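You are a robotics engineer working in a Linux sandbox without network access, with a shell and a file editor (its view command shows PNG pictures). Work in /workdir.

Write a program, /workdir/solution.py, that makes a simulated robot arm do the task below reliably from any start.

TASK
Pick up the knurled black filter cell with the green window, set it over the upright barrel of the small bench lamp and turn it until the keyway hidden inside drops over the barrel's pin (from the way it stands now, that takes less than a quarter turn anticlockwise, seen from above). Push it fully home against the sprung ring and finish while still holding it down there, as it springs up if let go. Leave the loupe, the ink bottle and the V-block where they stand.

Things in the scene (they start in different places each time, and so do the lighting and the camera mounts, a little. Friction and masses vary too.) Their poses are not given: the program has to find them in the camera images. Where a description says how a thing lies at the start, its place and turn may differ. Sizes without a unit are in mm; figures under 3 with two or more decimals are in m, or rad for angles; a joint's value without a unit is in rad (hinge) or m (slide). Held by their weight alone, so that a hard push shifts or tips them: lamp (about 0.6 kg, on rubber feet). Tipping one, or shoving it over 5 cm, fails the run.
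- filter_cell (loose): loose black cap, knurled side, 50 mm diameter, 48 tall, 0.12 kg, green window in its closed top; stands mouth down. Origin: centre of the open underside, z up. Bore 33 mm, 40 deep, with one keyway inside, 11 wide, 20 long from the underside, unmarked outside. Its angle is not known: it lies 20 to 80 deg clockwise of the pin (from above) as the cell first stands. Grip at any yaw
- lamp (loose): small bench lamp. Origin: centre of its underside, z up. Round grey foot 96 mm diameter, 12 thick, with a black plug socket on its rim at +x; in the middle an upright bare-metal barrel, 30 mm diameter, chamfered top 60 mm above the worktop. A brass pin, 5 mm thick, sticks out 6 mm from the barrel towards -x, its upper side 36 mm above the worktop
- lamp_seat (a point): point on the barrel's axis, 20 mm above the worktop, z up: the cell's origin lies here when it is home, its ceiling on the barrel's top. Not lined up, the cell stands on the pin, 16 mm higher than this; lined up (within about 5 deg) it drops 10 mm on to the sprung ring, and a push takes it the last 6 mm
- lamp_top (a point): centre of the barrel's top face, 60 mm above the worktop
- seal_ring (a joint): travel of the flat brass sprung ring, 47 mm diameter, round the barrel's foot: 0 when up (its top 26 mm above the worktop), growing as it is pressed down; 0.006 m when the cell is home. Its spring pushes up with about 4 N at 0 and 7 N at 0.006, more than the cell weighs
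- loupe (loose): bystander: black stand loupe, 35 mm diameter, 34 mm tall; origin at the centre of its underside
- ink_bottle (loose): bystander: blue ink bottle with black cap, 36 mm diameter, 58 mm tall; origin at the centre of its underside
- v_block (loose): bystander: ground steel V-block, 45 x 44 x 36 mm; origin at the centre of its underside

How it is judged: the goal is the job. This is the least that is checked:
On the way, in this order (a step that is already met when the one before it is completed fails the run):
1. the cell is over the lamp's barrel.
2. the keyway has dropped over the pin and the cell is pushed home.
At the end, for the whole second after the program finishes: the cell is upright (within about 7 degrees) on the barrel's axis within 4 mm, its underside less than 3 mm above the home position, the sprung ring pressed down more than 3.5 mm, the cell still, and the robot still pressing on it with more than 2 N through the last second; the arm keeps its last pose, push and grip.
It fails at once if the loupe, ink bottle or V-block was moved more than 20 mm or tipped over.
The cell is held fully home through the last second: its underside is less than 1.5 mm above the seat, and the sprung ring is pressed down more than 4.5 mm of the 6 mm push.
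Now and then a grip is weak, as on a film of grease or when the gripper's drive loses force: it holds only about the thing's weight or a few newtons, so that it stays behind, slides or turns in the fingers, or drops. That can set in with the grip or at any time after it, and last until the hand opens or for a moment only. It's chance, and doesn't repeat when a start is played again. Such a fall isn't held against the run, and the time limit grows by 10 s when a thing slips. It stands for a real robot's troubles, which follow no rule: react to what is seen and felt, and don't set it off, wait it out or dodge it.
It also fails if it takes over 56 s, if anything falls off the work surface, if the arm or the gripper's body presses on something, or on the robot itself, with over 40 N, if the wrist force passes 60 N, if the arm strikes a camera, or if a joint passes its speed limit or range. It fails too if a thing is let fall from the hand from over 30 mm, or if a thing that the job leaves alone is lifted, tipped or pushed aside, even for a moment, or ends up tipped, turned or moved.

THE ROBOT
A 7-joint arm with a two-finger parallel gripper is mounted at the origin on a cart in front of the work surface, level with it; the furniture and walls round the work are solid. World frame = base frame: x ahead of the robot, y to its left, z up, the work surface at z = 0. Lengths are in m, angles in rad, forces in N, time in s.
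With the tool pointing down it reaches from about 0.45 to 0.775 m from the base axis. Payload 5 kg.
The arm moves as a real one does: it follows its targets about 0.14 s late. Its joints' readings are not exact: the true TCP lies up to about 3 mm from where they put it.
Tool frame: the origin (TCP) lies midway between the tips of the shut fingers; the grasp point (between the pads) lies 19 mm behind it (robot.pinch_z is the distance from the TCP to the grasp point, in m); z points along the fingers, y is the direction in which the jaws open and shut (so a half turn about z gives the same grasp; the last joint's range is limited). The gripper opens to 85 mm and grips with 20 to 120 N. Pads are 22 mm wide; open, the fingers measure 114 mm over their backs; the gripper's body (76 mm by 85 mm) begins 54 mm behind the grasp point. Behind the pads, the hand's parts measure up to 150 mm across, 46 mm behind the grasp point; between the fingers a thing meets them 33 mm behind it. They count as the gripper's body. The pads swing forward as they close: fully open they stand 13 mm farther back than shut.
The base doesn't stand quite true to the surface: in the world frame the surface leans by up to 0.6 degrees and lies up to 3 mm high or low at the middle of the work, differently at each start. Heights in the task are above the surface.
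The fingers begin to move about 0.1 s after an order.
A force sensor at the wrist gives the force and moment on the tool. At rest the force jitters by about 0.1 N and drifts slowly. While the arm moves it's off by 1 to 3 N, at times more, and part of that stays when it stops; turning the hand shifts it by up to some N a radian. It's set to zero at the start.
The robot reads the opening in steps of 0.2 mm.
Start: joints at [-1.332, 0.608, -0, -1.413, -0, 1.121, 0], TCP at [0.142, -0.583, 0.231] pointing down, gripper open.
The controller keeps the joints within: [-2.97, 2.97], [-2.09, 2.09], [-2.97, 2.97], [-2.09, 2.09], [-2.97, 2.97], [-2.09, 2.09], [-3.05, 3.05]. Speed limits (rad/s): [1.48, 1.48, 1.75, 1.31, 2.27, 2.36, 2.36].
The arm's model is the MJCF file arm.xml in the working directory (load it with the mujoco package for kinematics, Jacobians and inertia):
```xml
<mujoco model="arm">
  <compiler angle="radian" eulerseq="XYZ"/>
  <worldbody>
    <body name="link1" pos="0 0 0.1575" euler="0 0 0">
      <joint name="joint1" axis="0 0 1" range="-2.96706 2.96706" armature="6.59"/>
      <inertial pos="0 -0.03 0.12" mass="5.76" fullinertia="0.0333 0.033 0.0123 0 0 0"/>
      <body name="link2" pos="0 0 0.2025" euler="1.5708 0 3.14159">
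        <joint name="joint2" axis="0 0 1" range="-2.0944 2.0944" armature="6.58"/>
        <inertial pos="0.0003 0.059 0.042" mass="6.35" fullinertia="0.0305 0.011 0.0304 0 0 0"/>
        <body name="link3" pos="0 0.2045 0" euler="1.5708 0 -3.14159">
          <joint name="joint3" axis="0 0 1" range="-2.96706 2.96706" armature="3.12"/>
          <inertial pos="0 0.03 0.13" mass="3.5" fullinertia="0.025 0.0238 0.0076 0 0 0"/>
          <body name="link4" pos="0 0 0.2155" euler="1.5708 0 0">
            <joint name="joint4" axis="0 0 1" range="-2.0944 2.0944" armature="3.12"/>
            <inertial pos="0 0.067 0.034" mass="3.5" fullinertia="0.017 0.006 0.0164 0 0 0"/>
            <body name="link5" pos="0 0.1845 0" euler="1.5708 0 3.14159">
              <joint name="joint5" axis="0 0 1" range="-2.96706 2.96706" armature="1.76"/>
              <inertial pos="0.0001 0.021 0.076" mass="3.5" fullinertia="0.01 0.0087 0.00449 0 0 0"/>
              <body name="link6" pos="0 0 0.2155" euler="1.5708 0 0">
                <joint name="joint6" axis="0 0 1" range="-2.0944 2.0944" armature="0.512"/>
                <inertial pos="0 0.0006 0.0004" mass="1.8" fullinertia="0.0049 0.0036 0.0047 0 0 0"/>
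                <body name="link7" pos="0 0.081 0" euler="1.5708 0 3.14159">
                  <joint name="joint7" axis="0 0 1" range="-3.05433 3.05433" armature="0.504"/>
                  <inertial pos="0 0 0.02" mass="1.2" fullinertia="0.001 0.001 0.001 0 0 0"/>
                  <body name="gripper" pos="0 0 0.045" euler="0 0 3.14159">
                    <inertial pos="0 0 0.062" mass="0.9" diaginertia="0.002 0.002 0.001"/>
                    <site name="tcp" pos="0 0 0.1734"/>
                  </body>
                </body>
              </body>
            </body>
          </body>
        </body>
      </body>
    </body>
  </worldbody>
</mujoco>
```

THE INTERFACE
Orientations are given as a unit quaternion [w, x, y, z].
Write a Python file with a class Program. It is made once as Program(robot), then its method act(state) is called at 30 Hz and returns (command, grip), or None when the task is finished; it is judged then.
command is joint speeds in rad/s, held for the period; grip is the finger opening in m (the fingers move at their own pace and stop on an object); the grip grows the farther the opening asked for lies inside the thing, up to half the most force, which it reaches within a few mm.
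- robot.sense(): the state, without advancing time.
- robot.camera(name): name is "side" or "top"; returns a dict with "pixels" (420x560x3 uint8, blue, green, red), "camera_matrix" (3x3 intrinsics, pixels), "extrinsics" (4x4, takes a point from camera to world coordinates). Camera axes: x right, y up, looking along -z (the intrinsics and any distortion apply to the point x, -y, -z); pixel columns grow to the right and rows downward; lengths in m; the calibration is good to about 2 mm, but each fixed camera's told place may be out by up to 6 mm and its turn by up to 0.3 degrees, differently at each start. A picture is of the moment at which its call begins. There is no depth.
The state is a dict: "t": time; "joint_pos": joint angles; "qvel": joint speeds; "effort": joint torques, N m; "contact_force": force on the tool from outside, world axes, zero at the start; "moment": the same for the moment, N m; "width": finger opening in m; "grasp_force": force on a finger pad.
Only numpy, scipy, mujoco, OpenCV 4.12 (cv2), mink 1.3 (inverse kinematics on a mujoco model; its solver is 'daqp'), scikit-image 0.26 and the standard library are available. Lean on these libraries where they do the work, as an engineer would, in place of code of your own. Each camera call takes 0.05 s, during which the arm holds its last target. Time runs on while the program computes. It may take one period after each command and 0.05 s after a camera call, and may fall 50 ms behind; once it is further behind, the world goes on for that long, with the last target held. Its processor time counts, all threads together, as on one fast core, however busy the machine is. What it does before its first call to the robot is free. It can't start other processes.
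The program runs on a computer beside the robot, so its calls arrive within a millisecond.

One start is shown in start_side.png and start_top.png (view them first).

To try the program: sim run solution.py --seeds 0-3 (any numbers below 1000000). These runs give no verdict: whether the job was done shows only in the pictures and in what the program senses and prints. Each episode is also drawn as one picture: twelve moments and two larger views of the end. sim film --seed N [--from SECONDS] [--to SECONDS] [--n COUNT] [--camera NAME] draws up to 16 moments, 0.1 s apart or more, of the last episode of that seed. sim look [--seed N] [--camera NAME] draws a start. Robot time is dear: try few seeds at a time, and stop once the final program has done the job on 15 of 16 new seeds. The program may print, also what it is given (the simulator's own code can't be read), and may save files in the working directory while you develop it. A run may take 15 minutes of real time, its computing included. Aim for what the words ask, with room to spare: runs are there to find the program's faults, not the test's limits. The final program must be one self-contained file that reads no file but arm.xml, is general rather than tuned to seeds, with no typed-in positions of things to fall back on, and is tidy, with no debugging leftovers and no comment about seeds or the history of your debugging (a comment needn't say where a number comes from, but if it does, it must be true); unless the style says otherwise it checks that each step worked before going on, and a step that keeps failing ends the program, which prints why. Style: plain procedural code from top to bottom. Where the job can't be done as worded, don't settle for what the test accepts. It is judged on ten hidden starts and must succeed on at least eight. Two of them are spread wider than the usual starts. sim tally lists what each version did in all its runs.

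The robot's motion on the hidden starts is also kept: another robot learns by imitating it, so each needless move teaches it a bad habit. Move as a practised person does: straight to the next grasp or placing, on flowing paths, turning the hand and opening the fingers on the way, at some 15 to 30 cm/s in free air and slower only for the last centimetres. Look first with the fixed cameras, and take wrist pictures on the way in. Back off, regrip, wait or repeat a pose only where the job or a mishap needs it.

View /workdir/start_side.png

View /workdir/start_top.png

```bash
cd /workdir; ls -la; sim --help; sim run --help; sim look --help; sim film --help; nproc; python -V
```

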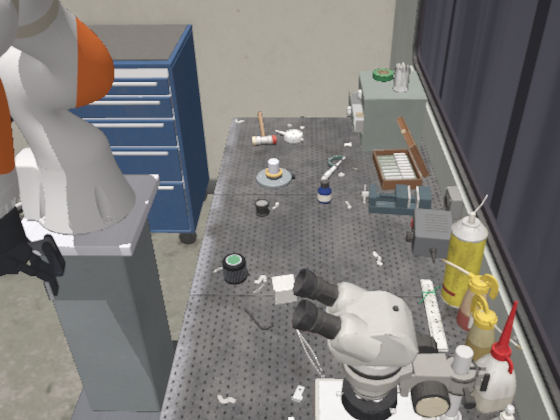

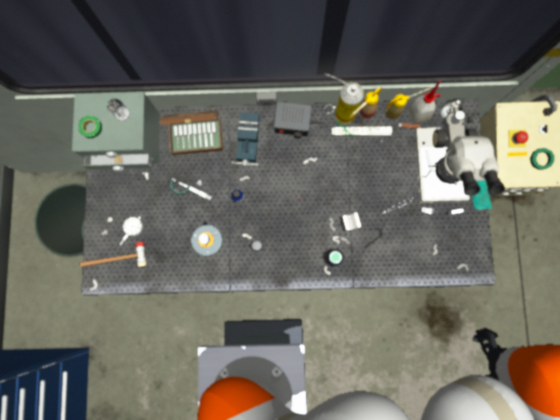

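```text
total 600
drwxr-xr-x  3 agent agent   4096 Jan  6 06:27 .
drwxr-xr-x 23 root  root    4096 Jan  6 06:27 ..
-rw-r--r--  1 agent agent   2247 Jan  1  1970 arm.xml
drwxr-xr-x  2 agent agent   4096 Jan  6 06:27 pics
-rw-r--r--  1 agent agent 292474 Jan  1  1970 start_side.png
-rw-r--r--  1 agent agent 299305 Jan  1  1970 start_top.png
usage: sim [-h] {run,look,film,tally} ...

positional arguments:
  {run,look,film,tally}

options:
  -h, --help            show this help message and exit
usage: sim run [-h] [--seeds SEEDS] [--film] program

positional arguments:
  program

options:
  -h, --help     show this help message and exit
  --seeds SEEDS
  --film
usage: sim look [-h] [--seed SEED] [--camera CAMERA]

options:
  -h, --help       show this help message and exit
  --seed SEED
  --camera CAMERA
usage: sim film [-h] [--seed SEED] [--from START] [--to STOP] [--n N]
                [--camera CAMERA]

options:
  -h, --help       show this help message and exit
  --seed SEED
  --from START
  --to STOP
  --n N
  --camera CAMERA
4
Python 3.13.15
```

```bash
cd /workdir; mkdir -p dev data; cat > dev/grab.py <<'E'
import numpy as np, cv2, glob, pickle
class Program:
    def __init__(s, robot):
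        s.r=robot
    def act(s, st):
        n=len(glob.glob('data/s_*.pkl'))
        d={k:[s.r.camera(k) for _ in range(2)] for k in ('side','top')}
        pickle.dump(d,open('data/s_%03d.pkl'%n,'wb'))
        if n==0:
            print(st); print(dir(s.r), s.r.pinch_z)
            for k in d: print(k,{a:b for a,b in d[k][0].items() if a!='pixels'})
        return None
E
time sim run dev/grab.py --seeds 0-1; ls data pics; sim look --seed 2; sim tally
```

```text
seed 0: ran (1.5 s)
  peaks (forces smoothed over 0.04 s; joint_speed as a share of its limit): {'wrist_N': 0.03, 'joint_speed': 0.0}
  printed:
    {'t': 0.0, 'joint_pos': array([-1.33200166e+00,  6.07799307e-01,  3.11196470e-06, -1.41319902e+00,
           -3.64880319e-08,  1.12059435e+00,  2.99144900e-06]), 'qvel': array([-7.70282534e-04, -3.43263196e-04, -4.47188689e-04, -5.32506895e-05,
            2.25876282e-04,  1.24090831e-03,  2.09419411e-04]), 'effort': array([-8.90264537e-02, -5.80978202e+01, -5.15305767e-01,  2.39842393e+01,
           -6.50711122e-01, -2.45114289e-02,  3.30173768e-02]), 'contact_force': array([0., 0., 0.]), 'moment': array([-0.00235917, -0.001526  , -0.00354856]), 'grasp_force': 0.0, 'width': 0.085386}
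    ['MotionError', '__class__', '__delattr__', '__dict__', '__dir__', '__doc__', '__eq__', '__format__', '__ge__', '__getattribute__', '__getstate__', '__gt__', '__hash__', '__init__', '__init_subclass__', '__le__', '__lt__', '__module__', '__ne__', '__new__', '__reduce__', '__reduce_ex__', '__repr__', '__setattr__', '__sizeof__', '__str__', '__subclasshook__', '__weakref__', 'camera', 'pinch_z', 'sense'] 0.0187
    side {'camera_matrix': array([[562.15266165,   0.        , 285.97051053],
           [  0.        , 562.15266165, 211.83387513],
           [  0.        ,   0.        ,   1.        ]]), 'extrinsics': array([[ 9.99382800e-01, -1.11021995e-03,  3.51110670e-02,
             5.55872730e-01],
           [ 2.93981667e-02,  5.73557202e-01, -8.18637822e-01,
            -1.18094544e+00],
           [-1.92293373e-02,  8.19164760e-01,  5.73235840e-01,
             8.19979746e-01],
           [ 0.00000000e+00,  0.00000000e+00,  0.00000000e+00,
             1.00000000e+00]])}
    top {'camera_matrix': array([[446.58518503,   0.        , 280.75218168],
           [  0.        , 446.58518503, 216.07344753],
           [  0.        ,   0.        ,   1.        ]]), 'extrinsics': array([[ 0.00264159,  0.99132264, -0.13142469,  0.35728631],
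           [-0.99999021,  0.00215214, -0.00386609, -0.09157252],
           [-0.0035497 ,  0.13143361,  0.99131862,  1.37276337],
           [ 0.        ,  0.        ,  0.        ,  1.        ]])}
seed 1: ran (1.5 s)
  peaks (forces smoothed over 0.04 s; joint_speed as a share of its limit): {'wrist_N': 0.03, 'joint_speed': 0.0}
  printed:
    {'t': 0.0, 'joint_pos': array([-1.33199973e+00,  6.07801118e-01,  3.68917468e-07, -1.41320084e+00,
            5.27400468e-07,  1.12059966e+00, -8.14559790e-07]), 'qvel': array([-5.60103554e-04, -7.28061647e-05,  6.21499853e-04,  2.90249199e-04,
            3.12608731e-04, -3.92224433e-04,  3.78020087e-04]), 'effort': array([ 4.59359774e-01, -5.82026883e+01, -2.41592176e-01,  2.39691085e+01,
           -5.94152435e-01,  3.95055291e-04,  3.23214558e-02]), 'contact_force': array([0., 0., 0.]), 'moment': array([ 0.00350175, -0.00801185,  0.00237039]), 'grasp_force': 0.0, 'width': 0.085386}
    ['MotionError', '__class__', '__delattr__', '__dict__', '__dir__', '__doc__', '__eq__', '__format__', '__ge__', '__getattribute__', '__getstate__', '__gt__', '__hash__', '__init__', '__init_subclass__', '__le__', '__lt__', '__module__', '__ne__', '__new__', '__reduce__', '__reduce_ex__', '__repr__', '__setattr__', '__sizeof__', '__str__', '__subclasshook__', '__weakref__', 'camera', 'pinch_z', 'sense'] 0.0187
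    side {'camera_matrix': array([[562.15266165,   0.        , 285.97051053],
           [  0.        , 562.15266165, 211.83387513],
           [  0.        ,   0.        ,   1.        ]]), 'extrinsics': array([[ 0.99854078, -0.01651463,  0.05141579,  0.58032704],
           [ 0.05096345,  0.60308696, -0.79604575, -1.17090876],
           [-0.01786179,  0.79750447,  0.60304857,  0.84648418],
           [ 0.        ,  0.        ,  0.        ,  1.        ]])}
    top {'camera_matrix': array([[446.58518503,   0.        , 280.75218168],
           [  0.        , 446.58518503, 216.07344753],
           [  0.        ,   0.        ,   1.        ]]), 'extrinsics': array([[-0.01916988,  0.99491036, -0.0989237 ,  0.36813609],
           [-0.99980224, -0.018552  ,  0.00716215, -0.09387451],
           [ 0.00529046,  0.09904144,  0.99506925,  1.36666437],
           [ 0.        ,  0.        ,  0.        ,  1.        ]])}
2 run
data:
s_000.pkl

pics:
picture: /workdir/pics/look_1.png
version 1, dev/grab.py: 2 runs, on seeds 0-1; peak wrist force 0 N, highest fall 0 mm, largest shift of a thing to be left alone 0 mm
The program as it stands hasn't run.

real	0m7.663s
user	0m0.021s
sys	0m0.012s
```

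View /workdir/pics/look_1.png

```bash
cd /workdir; rm data/*; cat > dev/grab.py <<'E'
import numpy as np, cv2, glob, pickle
class Program:
    def __init__(s, robot):
        s.r=robot
    def act(s, st):
        d={k:[s.r.camera(k) for _ in range(2)] for k in ('side','top')}
        n='%06d'%int(abs(d['side'][0]['extrinsics'][0,3])*1e6)
        pickle.dump(d,open('data/s_%s.pkl'%n,'wb'))
        print(n)
        return None
E
time sim run dev/grab.py --seeds 0-15 | grep -v peaks | tr '\n' ' '; ls data pics
```

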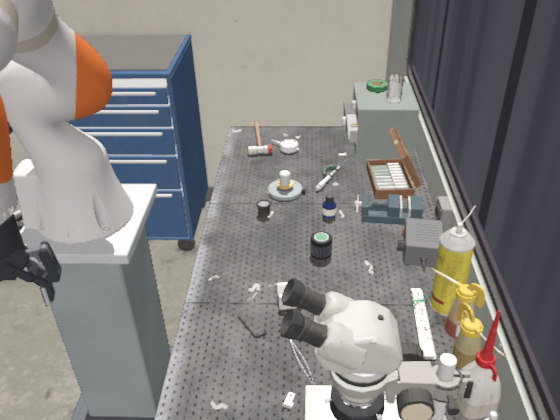

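```text
seed 0: ran (1.5 s)   printed:     555872 seed 1: ran (1.5 s)   printed:     580327 seed 2: ran (1.5 s)   printed:     576918 seed 3: ran (1.5 s)   printed:     547053 seed 4: ran (1.5 s)   printed:     567327 seed 5: ran (1.5 s)   printed:     584421 seed 6: ran (1.5 s)   printed:     564626 seed 7: ran (1.5 s)   printed:     553713 seed 8: ran (1.5 s)   printed:     587156 seed 9: ran (1.5 s)   printed:     580095 seed 10: ran (1.5 s)   printed:     575924 seed 11: ran (1.5 s)   printed:     557774 seed 12: ran (1.5 s)   printed:     573071 seed 13: ran (1.5 s)   printed:     587621 seed 14: ran (1.5 s)   printed:     584745 seed 15: ran (1.5 s)   printed:     586769 16 run data:
s_547053.pkl
s_553713.pkl
s_555872.pkl
s_557774.pkl
s_564626.pkl
s_567327.pkl
s_573071.pkl
s_575924.pkl
s_576918.pkl
s_580095.pkl
s_580327.pkl
s_584421.pkl
s_584745.pkl
s_586769.pkl
s_587156.pkl
s_587621.pkl

pics:
look_1.png

real	0m31.933s
user	0m0.031s
sys	0m0.009s
```

```bash
cd /workdir; i=0; for n in 555872 580327 576918 547053 567327 584421 564626 553713 587156 580095 575924 557774 573071 587621 584745 586769; do mv data/s_$n.pkl data/seed_$(printf %02d $i).pkl; i=$((i+1)); done
cat > dev/sheet.py <<'E'
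import pickle,glob,cv2,numpy as np
fs=sorted(glob.glob('data/seed_*.pkl'))
for cam,(x0,y0,x1,y1),z in (('top',(150,150,400,300),2),('side',(180,130,400,330),2)):
    ims=[]
    for f in fs:
        d=pickle.load(open(f,'rb'))[cam][0]['pixels']
        im=cv2.resize(d[y0:y1,x0:x1],None,fx=z,fy=z,interpolation=cv2.INTER_CUBIC)
        cv2.putText(im,f[-6:-4],(5,20),0,.7,(0,255,255),2); ims.append(im)
    cv2.imwrite(f'pics/sheet_{cam}.png',np.vstack([np.hstack(ims[i:i+4]) for i in range(0,16,4)]))
E
python dev/sheet.py
```

View /workdir/pics/sheet_top.png

View /workdir/pics/sheet_side.png

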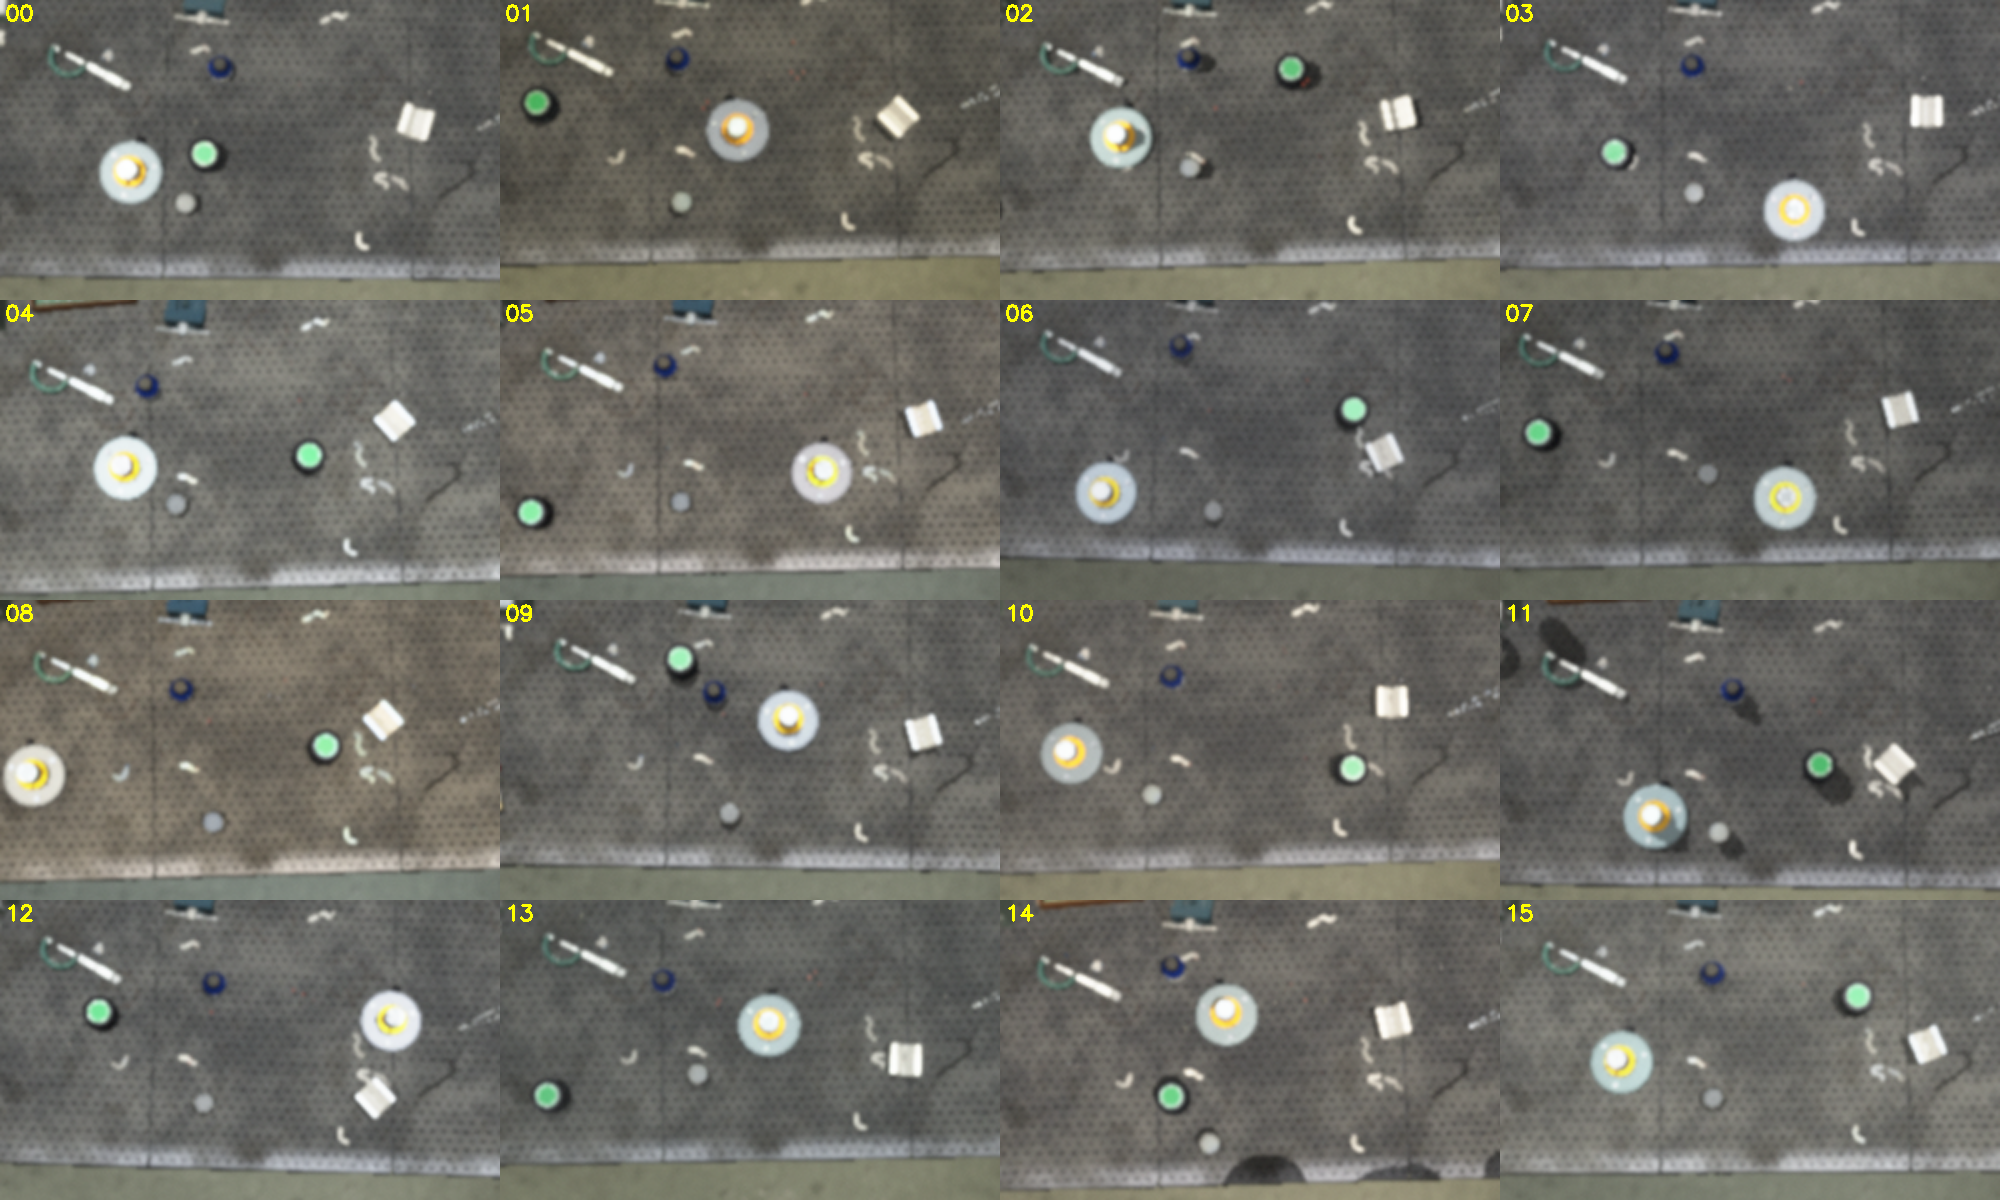

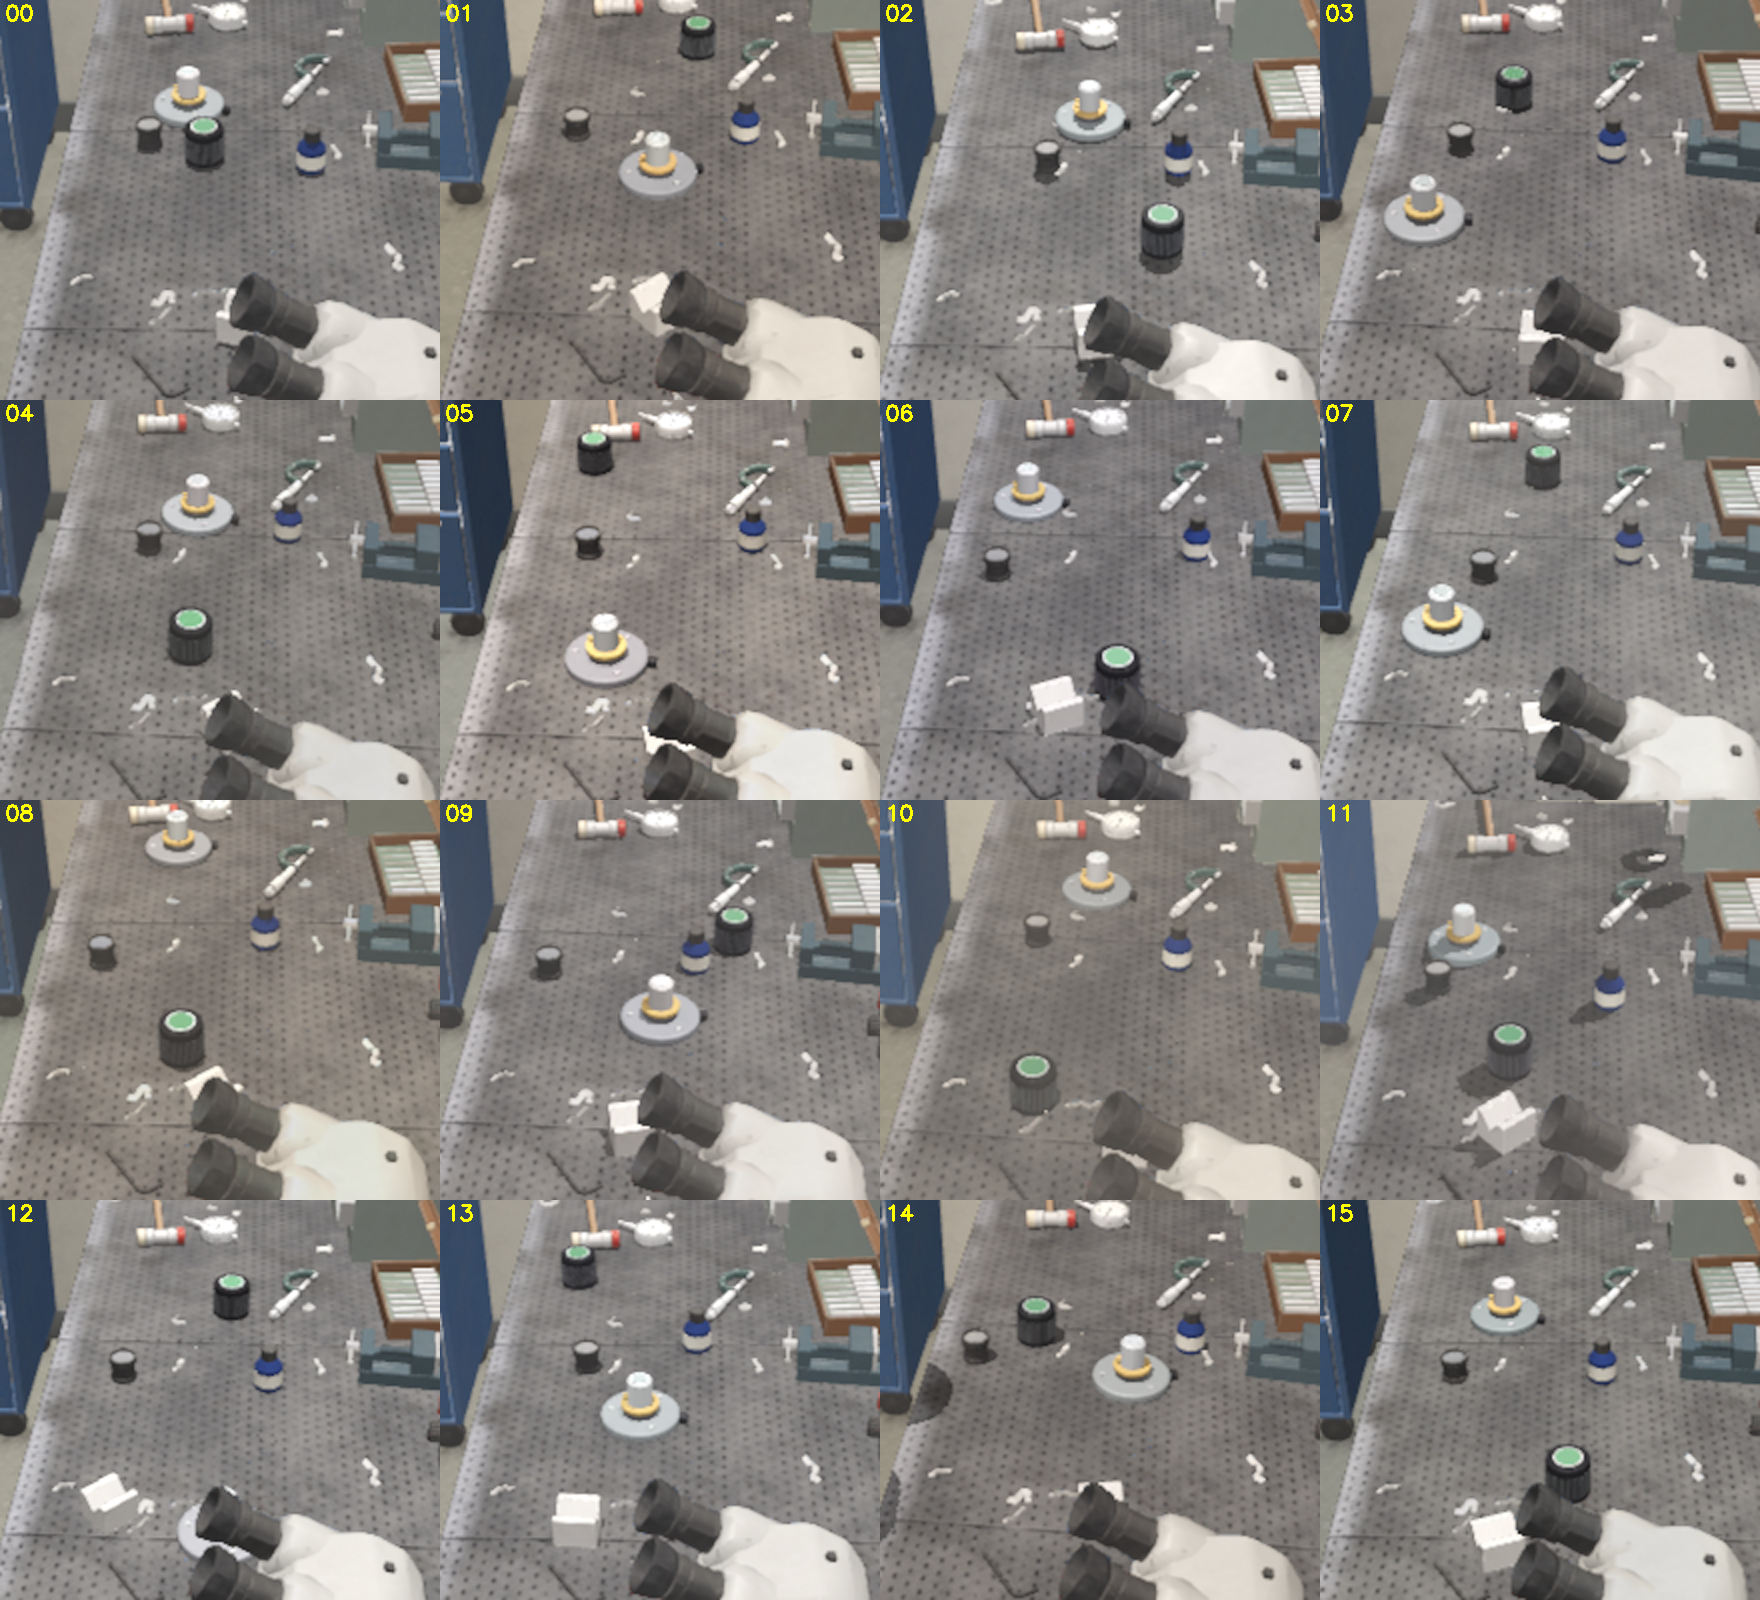

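```bash
cd /workdir; cat > dev/zoom.py <<'E'
import pickle,glob,cv2,numpy as np
def load(i): return pickle.load(open(f'data/seed_{i:02d}.pkl','rb'))
def crop(im,c,r=24,z=10): 
    return cv2.resize(im[c[1]-r:c[1]+r,c[0]-r:c[0]+r],None,fx=z,fy=z,interpolation=cv2.INTER_NEAREST)
rows=[]
for i,ct,lt,cs,ls in ((0,(252,227),(215,236),(282,200),(274,177)),(3,(207,226),(297,255),(277,173),(232,233)),(10,(326,234),(186,227),(256,270),(288,170))):
    d=load(i);t=d['top'][0]['pixels'];s=d['side'][0]['pixels']
    rows.append(np.hstack([crop(t,ct),crop(t,lt),crop(s,cs),crop(s,ls)]))
    for k in d: print(k,(d[k][0]['pixels'].astype(float)-d[k][1]['pixels']).std())
    print(t[ct[1],ct[0]-10:ct[0]+10].tolist()); print(t[lt[1],lt[0]-18:lt[0]+3].tolist())
cv2.imwrite('pics/zoom.png',np.vstack(rows))
d=load(0)
cv2.imwrite('pics/big.png',np.hstack([cv2.resize(d[k][0]['pixels'],None,fx=2,fy=2,interpolation=cv2.INTER_CUBIC) for k in d]))
E
python dev/zoom.py
```

View /workdir/pics/zoom.png

View /workdir/pics/big.png

```text
side 0.551747530781774
top 1.1179548941025308
[[92, 96, 96], [81, 85, 83], [72, 74, 74], [101, 107, 100], [157, 181, 154], [185, 228, 174], [184, 238, 167], [176, 238, 153], [173, 237, 147], [173, 237, 146], [173, 237, 146], [171, 237, 145], [174, 237, 147], [184, 239, 163], [193, 236, 180], [170, 205, 165], [120, 135, 118], [66, 68, 64], [42, 43, 42], [40, 41, 40]]
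[[95, 99, 101], [104, 108, 107], [133, 137, 131], [183, 184, 174], [212, 212, 200], [224, 224, 211], [226, 226, 214], [226, 227, 215], [222, 227, 219], [203, 232, 239], [179, 241, 252], [216, 249, 253], [246, 252, 253], [253, 254, 253], [254, 254, 253], [254, 254, 253], [253, 254, 252], [253, 253, 252], [252, 253, 251], [245, 247, 246], [218, 223, 222]]
side 0.5769512382894939
top 1.128906216530507
[[89, 89, 90], [82, 81, 83], [78, 77, 78], [109, 109, 105], [155, 166, 146], [178, 208, 164], [180, 226, 159], [175, 229, 150], [171, 229, 144], [168, 228, 143], [166, 227, 140], [170, 228, 144], [174, 229, 149], [179, 229, 157], [180, 220, 164], [158, 182, 147], [118, 124, 112], [73, 72, 70], [45, 43, 43], [42, 42, 41]]
[[90, 90, 90], [96, 94, 93], [126, 122, 118], [174, 169, 163], [212, 205, 199], [225, 220, 213], [226, 221, 213], [226, 221, 214], [226, 222, 216], [212, 219, 221], [172, 219, 237], [119, 229, 250], [108, 232, 252], [161, 226, 244], [217, 230, 235], [237, 237, 235], [244, 243, 239], [246, 244, 241], [246, 244, 240], [246, 244, 240], [249, 248, 245]]
side 0.5318134400385806
top 1.103038299675698
[[53, 55, 56], [46, 48, 48], [51, 50, 50], [80, 83, 80], [144, 160, 142], [198, 227, 194], [208, 241, 199], [197, 241, 183], [191, 241, 175], [191, 241, 174], [190, 241, 173], [190, 241, 175], [192, 241, 177], [197, 242, 185], [205, 239, 196], [190, 218, 186], [140, 153, 141], [97, 102, 102], [108, 115, 120], [137, 148, 154]]
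[[96, 101, 103], [108, 114, 115], [133, 137, 134], [160, 163, 157], [174, 175, 169], [180, 182, 173], [179, 182, 174], [177, 183, 178], [168, 191, 203], [162, 212, 234], [197, 232, 244], [234, 243, 247], [247, 249, 249], [250, 251, 250], [251, 252, 251], [251, 252, 251], [249, 250, 249], [243, 244, 243], [222, 226, 226], [176, 191, 200], [134, 191, 225]]
```

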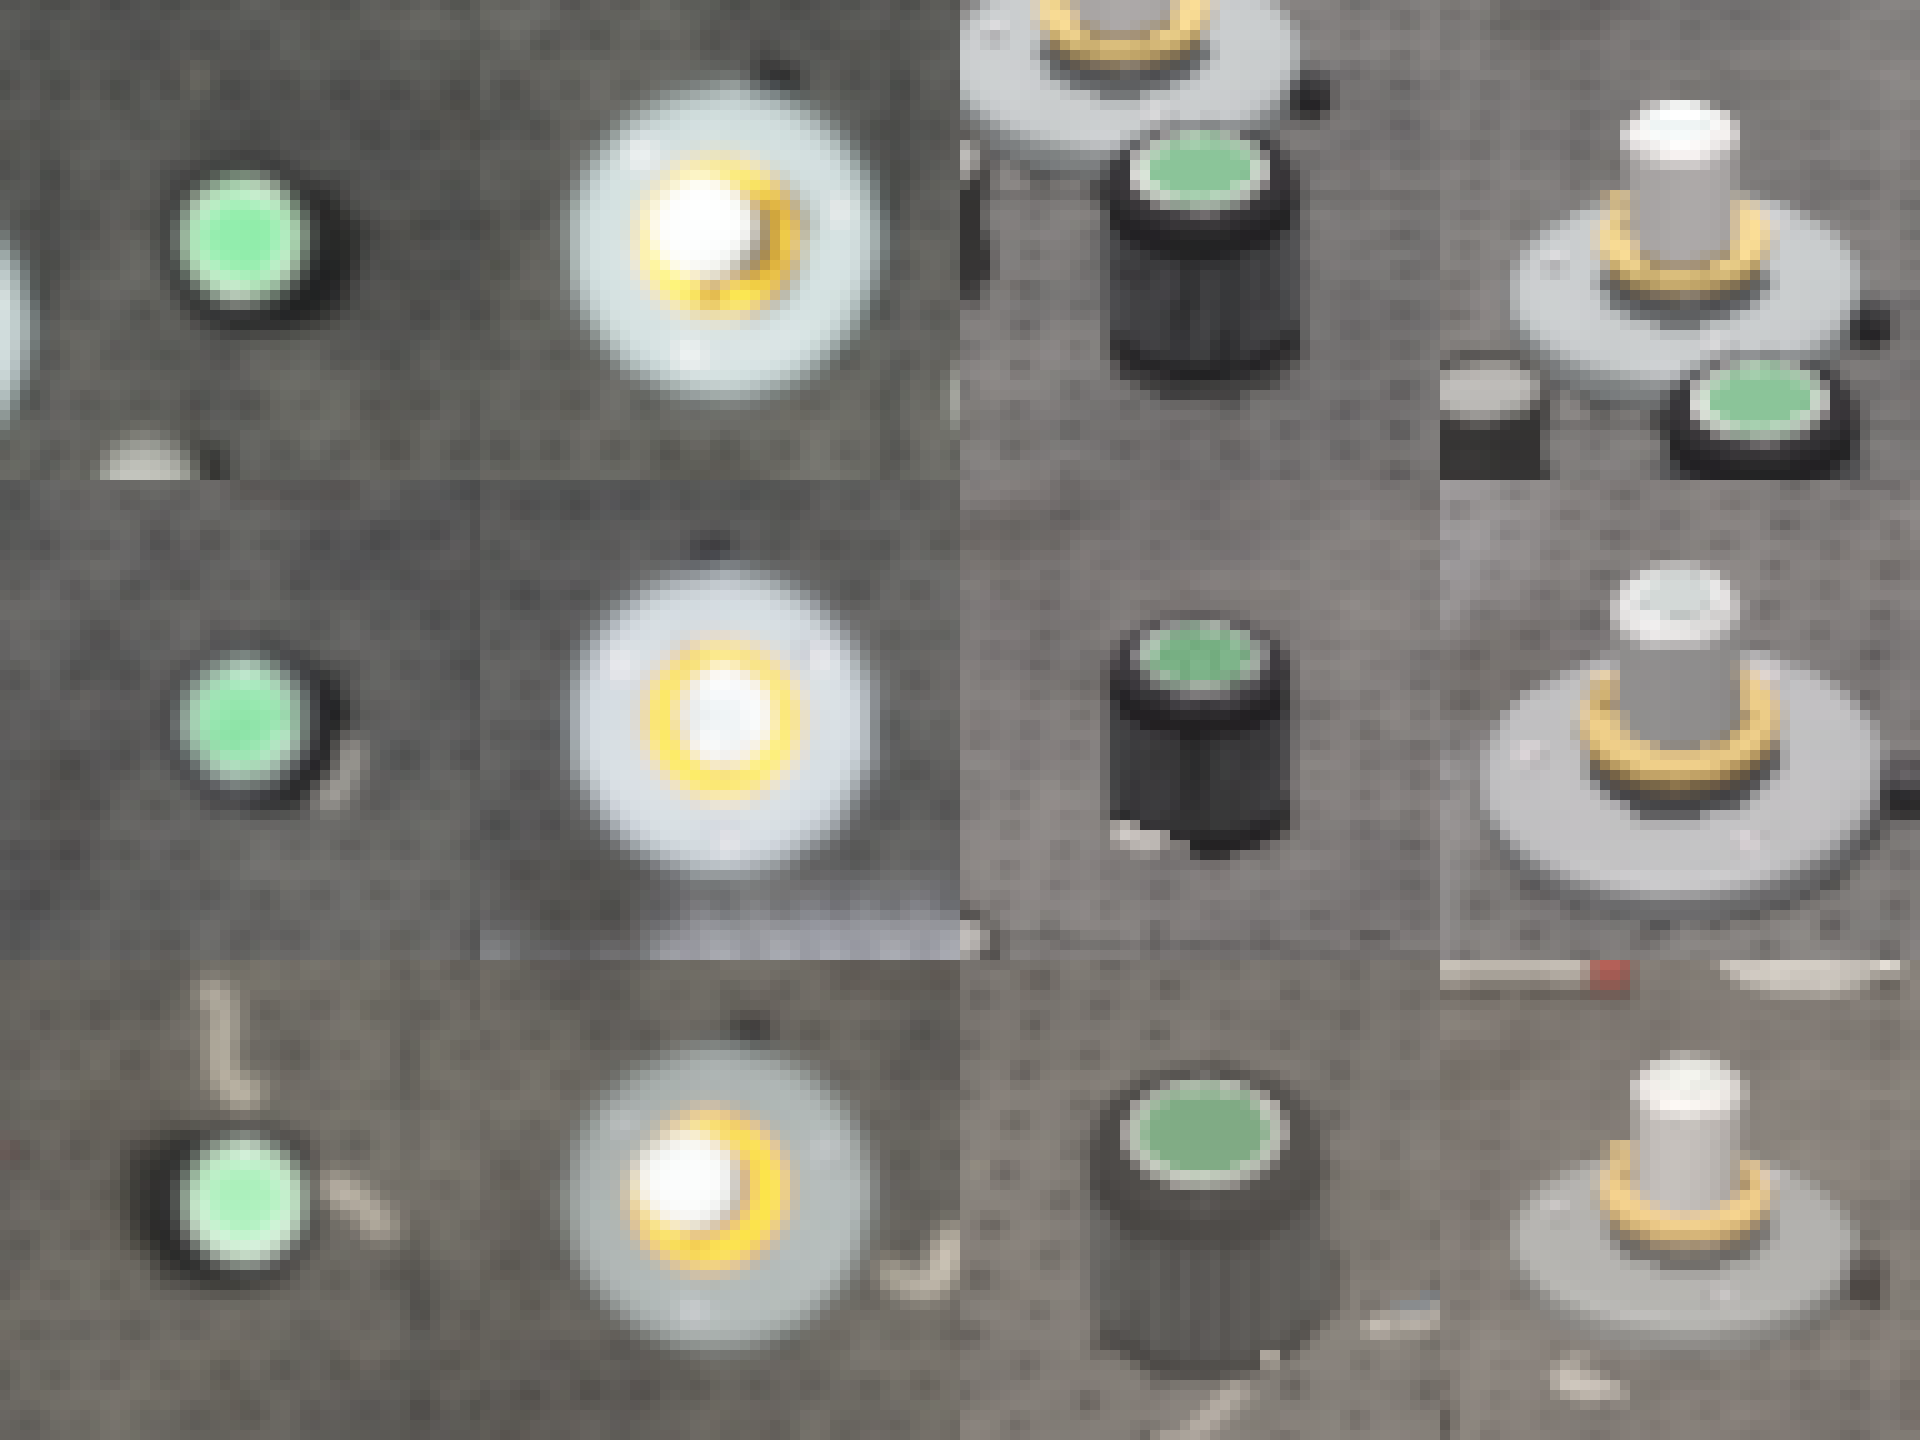

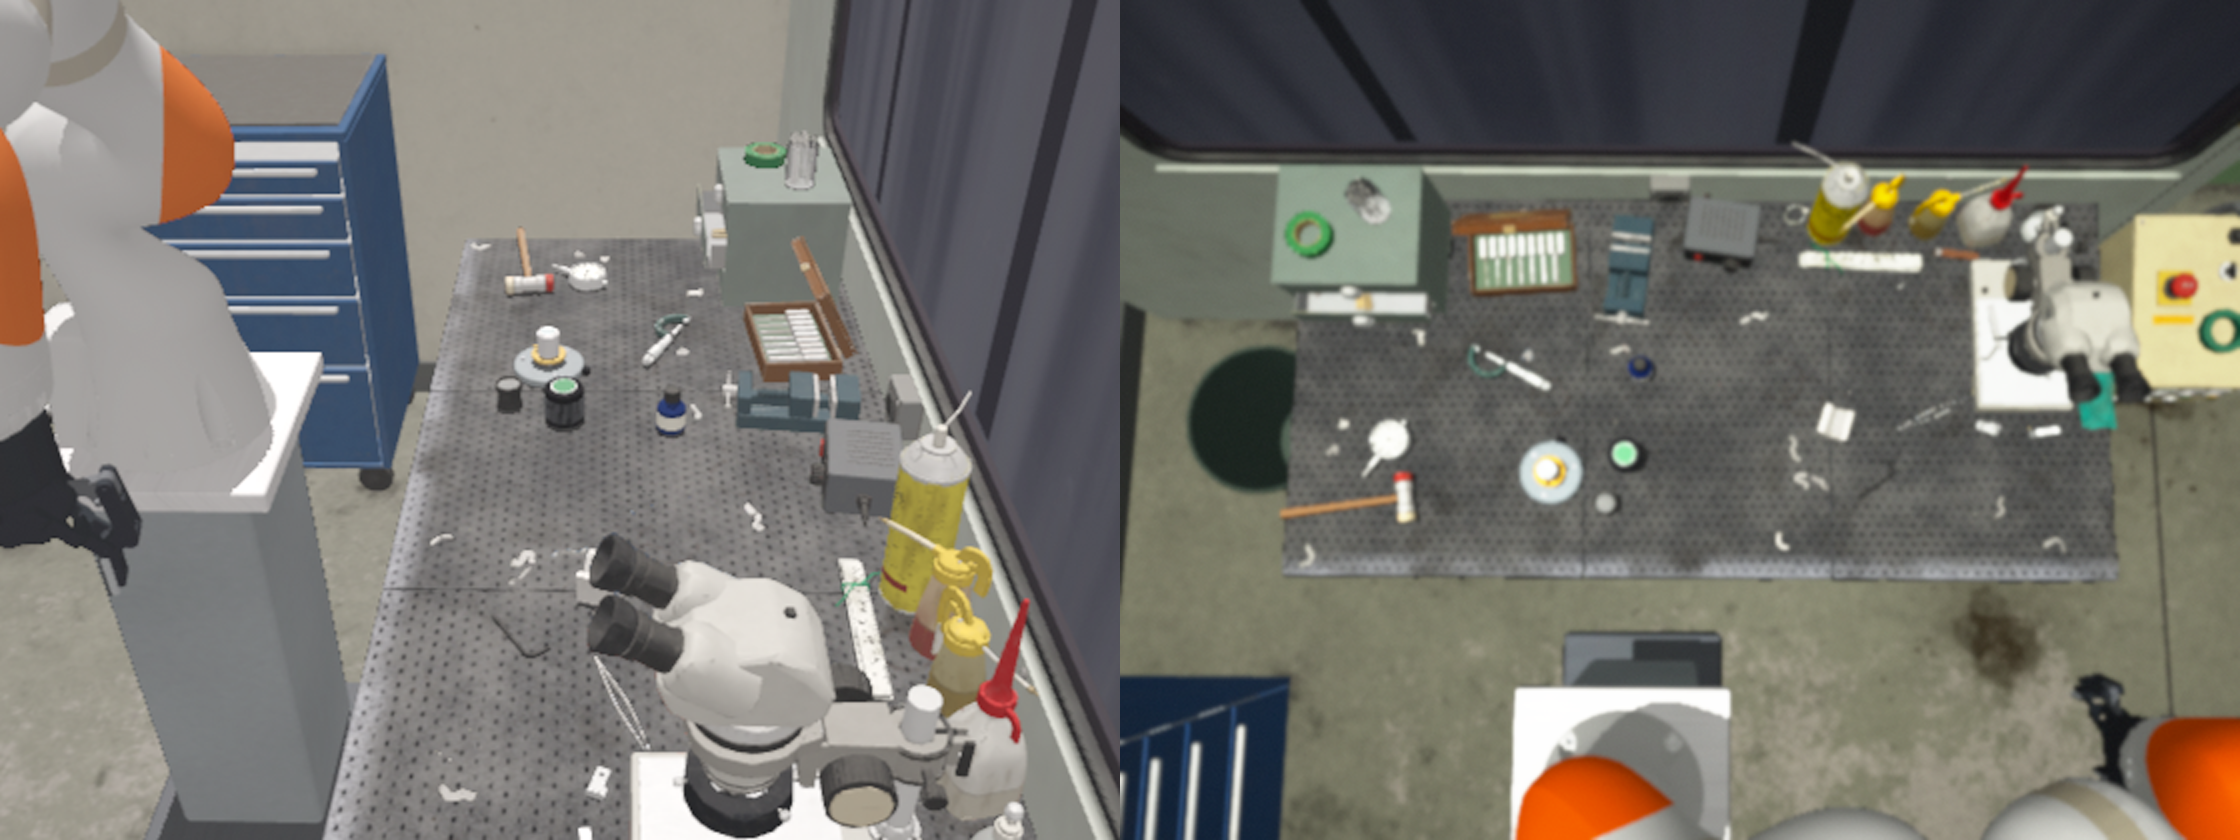

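```bash
cd /workdir; cat > dev/vis.py <<'E'
import pickle,glob,cv2,numpy as np,time
from scipy.ndimage import map_coordinates
from scipy.optimize import least_squares
def load(i): return pickle.load(open(f'data/seed_{i:02d}.pkl','rb'))
FLIP=np.array([1,-1,-1.])
def project(cam,p):
    T=cam['extrinsics']; q=((np.asarray(p)-T[:3,3])@T[:3,:3]*FLIP)@cam['camera_matrix'].T
    return q[...,:2]/q[...,2:]
def on_plane(cam,uv,z):
    T=cam['extrinsics']; d=T[:3,:3]@(np.linalg.solve(cam['camera_matrix'],[uv[0],uv[1],1])*FLIP)
    return T[:3,3]+d*(z-T[2,3])/d[2]
def fit_disc(cam,c,radius,reach=0.008,n=48):
    gray=cam['pixels'].astype(np.float32).mean(2)
    a=np.linspace(0,2*np.pi,n,endpoint=False); u=np.c_[np.cos(a),np.sin(a),0*a]
    c=np.array(c,float)
    for it in range(3):
        r=radius+np.linspace(-reach,reach,33)
        uv=project(cam,c+u[:,None]*r[:,None])
        prof=map_coordinates(gray,[uv[...,1],uv[...,0]],order=1)
        fall=np.maximum(prof[:,:-1]-prof[:,1:],0)
        w=np.maximum(fall-0.3*fall.max(1,keepdims=True),0)+1e-9
        edge=w@((r[1:]+r[:-1])/2)/w.sum(1)
        A=np.c_[u[:,:2],np.ones(n)]; wt=np.ones(n)
        for _ in range(6):
            x=np.linalg.lstsq(A*wt[:,None],edge*wt,rcond=None)[0]; e=edge-A@x
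            wt=1/(1+(e/0.0008)**2)**.5
        c[:2]+=x[:2]
    return c,x[2],np.mean(abs(e)<0.001)
def blobs(cam,score,thr,z):
    n,lab,st,cen=cv2.connectedComponentsWithStats((score>thr).astype(np.uint8))
    out=[]
    for k in range(1,n):
        p=on_plane(cam,cen[k],z)
        if st[k,4]>=12 and .4<np.hypot(*p[:2])<.85 and p[0]>.38 and abs(p[1])<.45: out.append((p,st[k,4]))
    return out
if __name__=='__main__':
  np.set_printoptions(precision=1,suppress=True,linewidth=200)
  for i in range(16):
    d=load(i); res={}
    for k in ('top','side'):
        cam=d[k][0]; b,g,r=cam['pixels'].astype(np.float32).transpose(2,0,1)
        best=max([fit_disc(cam,p,0.018,0.007)+(a,) for p,a in blobs(cam,g-np.maximum(r,b),20,0.048)],key=lambda t:t[2])
        res[k,'c']=best
        if k=='top':
            res[k,'l']=max([fit_disc(cam,[p[0],p[1],0.012],0.048,0.012)+(a,) for p,a in blobs(cam,np.minimum(r,g)-b,45,0.026)],key=lambda t:t[2])
            res[k,'b']=fit_disc(cam,[*res[k,'l'][0][:2],0.06],0.014,0.005)
        else:
            res[k,'l']=fit_disc(cam,res['top','l'][0]+res['side','c'][0]-res['top','c'][0],0.048,0.012)
            res[k,'b']=fit_disc(cam,[*res[k,'l'][0][:2],0.06],0.014,0.007)
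    f=lambda t:'r%.1f q%.2f'%(t[1]*1e3,t[2])
    P=lambda a,b:res[a,b][0][:2]*1e3
    print(i,'cell',P('top','c'),f(res['top','c']),f(res['side','c']),'d',P('side','c')-P('top','c'),'| lamp',P('top','l'),f(res['top','l']),f(res['side','l']),f(res['side','b']),'d',P('side','l')-P('top','l'),P('side','b')-P('top','l'))
  cam=load(0)['top'][0]; s=load(0)['side'][0]
  for uv,us in (((481,190),(304,281)),((505,190),(303,314))):
    for z in (.25,.3,.35,.4): print(z,on_plane(cam,uv,z)*1e3,on_plane(s,us,z)*1e3)
E
python dev/vis.py
```

```text
0 cell [501.6  -0. ] r18.8 q1.00 r18.3 q0.92 d [-6.8  6.2] | lamp [476.9 115. ] r47.1 q1.00 r48.1 q0.54 r15.8 q0.85 d [-7.6  4.4] [-7.3  3.8]
1 cell [551.  230.8] r18.4 q1.00 r18.4 q0.79 d [  8.2 -14.3] | lamp [508.1 -66.3] r46.8 q0.90 r47.5 q0.75 r15.3 q0.75 d [  7.7 -15.8] [  8.3 -16.3]
2 cell [ 614.4 -145.9] r18.7 q1.00 r18.3 q0.85 d [-2.  5.] | lamp [520.9 123.2] r47.3 q0.92 r48.8 q0.60 r15.0 q0.69 d [-3.6  3.6] [-3.7  4.8]
3 cell [486.2 123.6] r18.8 q1.00 r18.4 q0.69 d [ 6.  -8.3] | lamp [ 397.  -146.2] r46.0 q0.96 r46.9 q0.83 r15.0 q0.81 d [ 6.1 -8.5] [ 5.8 -9.5]
4 cell [ 501.2 -176.4] r18.4 q1.00 r17.9 q0.96 d [ 3.  -0.7] | lamp [494.6 101.1] r47.5 q1.00 r48.0 q0.83 r15.7 q0.77 d [ 1.3 -1.8] [ 1.5 -1.7]
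5 cell [409.3 247.6] r18.6 q1.00 r18.4 q0.67 d [-6.2 11.4] | lamp [ 463.3 -192.6] r46.1 q1.00 r47.9 q0.83 r15.5 q0.79 d [-1.4 -1.5] [-1.2 -2.4]
6 cell [ 550.5 -247. ] r18.0 q1.00 r18.0 q0.96 d [3.5 9.9] | lamp [416.9 131.8] r46.4 q0.98 r48.2 q0.83 r15.6 q0.83 d [5.7 8.8] [5.7 8.7]
7 cell [514.5 208.8] r18.6 q1.00 r18.5 q0.79 d [-5.9  8.1] | lamp [ 414.3 -155.1] r46.5 q1.00 r47.9 q0.85 r15.6 q0.79 d [-5.5 -0.4] [-6.  -1.5]
8 cell [ 503.3 -204.5] r18.7 q1.00 r17.9 q0.94 d [ 2.6 -5.7] | lamp [474.1 242.7] r46.6 q0.98 r47.7 q0.73 r15.5 q0.69 d [  3.5 -13.2] [  3.5 -14.6]
9 cell [638.2  44.9] r18.6 q1.00 r18.1 q0.85 d [-13.3   0. ] | lamp [ 549.7 -122.4] r46.5 q1.00 r47.5 q0.85 r15.2 q0.81 d [-12.5  -2.7] [-11.9  -3.4]
10 cell [ 458.3 -254.4] r18.7 q1.00 r17.9 q1.00 d [-2.4  9.5] | lamp [497.2 178.2] r47.0 q1.00 r48.3 q0.75 r15.9 q0.77 d [-3.5 12.2] [-3.5 13.5]
11 cell [ 485.4 -181.6] r18.5 q1.00 r18.0 q0.90 d [8.3 2.5] | lamp [409.   63.9] r47.1 q0.83 r48.5 q0.44 r14.9 q0.60 d [ 7.5 -2.8] [ 8.3 -1.2]
12 cell [547.6 146.1] r18.8 q1.00 r18.6 q0.81 d [-8.  -3.2] | lamp [ 550.9 -306. ] r46.9 q1.00 r48.2 q0.44 r13.9 q0.40 d [-4.1 -0.8] [ 4.4 -3.6]
13 cell [421.3 230.5] r18.9 q1.00 r19.1 q0.65 d [-9.1  7.3] | lamp [ 523.6 -101.3] r47.2 q0.96 r48.2 q0.81 r15.6 q0.79 d [-7.1 -0.3] [-6.9 -0.1]
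14 cell [442.  43.] r18.8 q1.00 r18.0 q0.98 d [ -0.1 -14.9] | lamp [568.6 -38.7] r47.1 q0.98 r47.6 q0.81 r15.2 q0.73 d [  0.3 -16.1] [  0.1 -16.1]
15 cell [ 572.1 -233.5] r18.9 q1.00 r17.9 q0.92 d [ 0.4 -7.9] | lamp [480.4 123.9] r46.5 q0.92 r47.7 q0.75 r15.7 q0.71 d [ 1.  -8.9] [  1. -10.]
0.25 [ 574.4 -598.   250. ] [ 553.4 -548.1  250. ]
0.3 [ 564.7 -575.5  300. ] [ 553.6 -603.6  300. ]
0.35 [ 555.  -552.9  350. ] [ 553.8 -659.2  350. ]
0.4 [ 545.4 -530.3  400. ] [ 554.1 -714.7  400. ]
0.25 [ 574.5 -659.1  250. ] [ 552.2 -616.8  250. ]
0.3 [ 564.8 -633.9  300. ] [ 552.5 -666.3  300. ]
0.35 [ 555.1 -608.6  350. ] [ 552.9 -715.8  350. ]
0.4 [ 545.5 -583.3  400. ] [ 553.2 -765.3  400. ]
```

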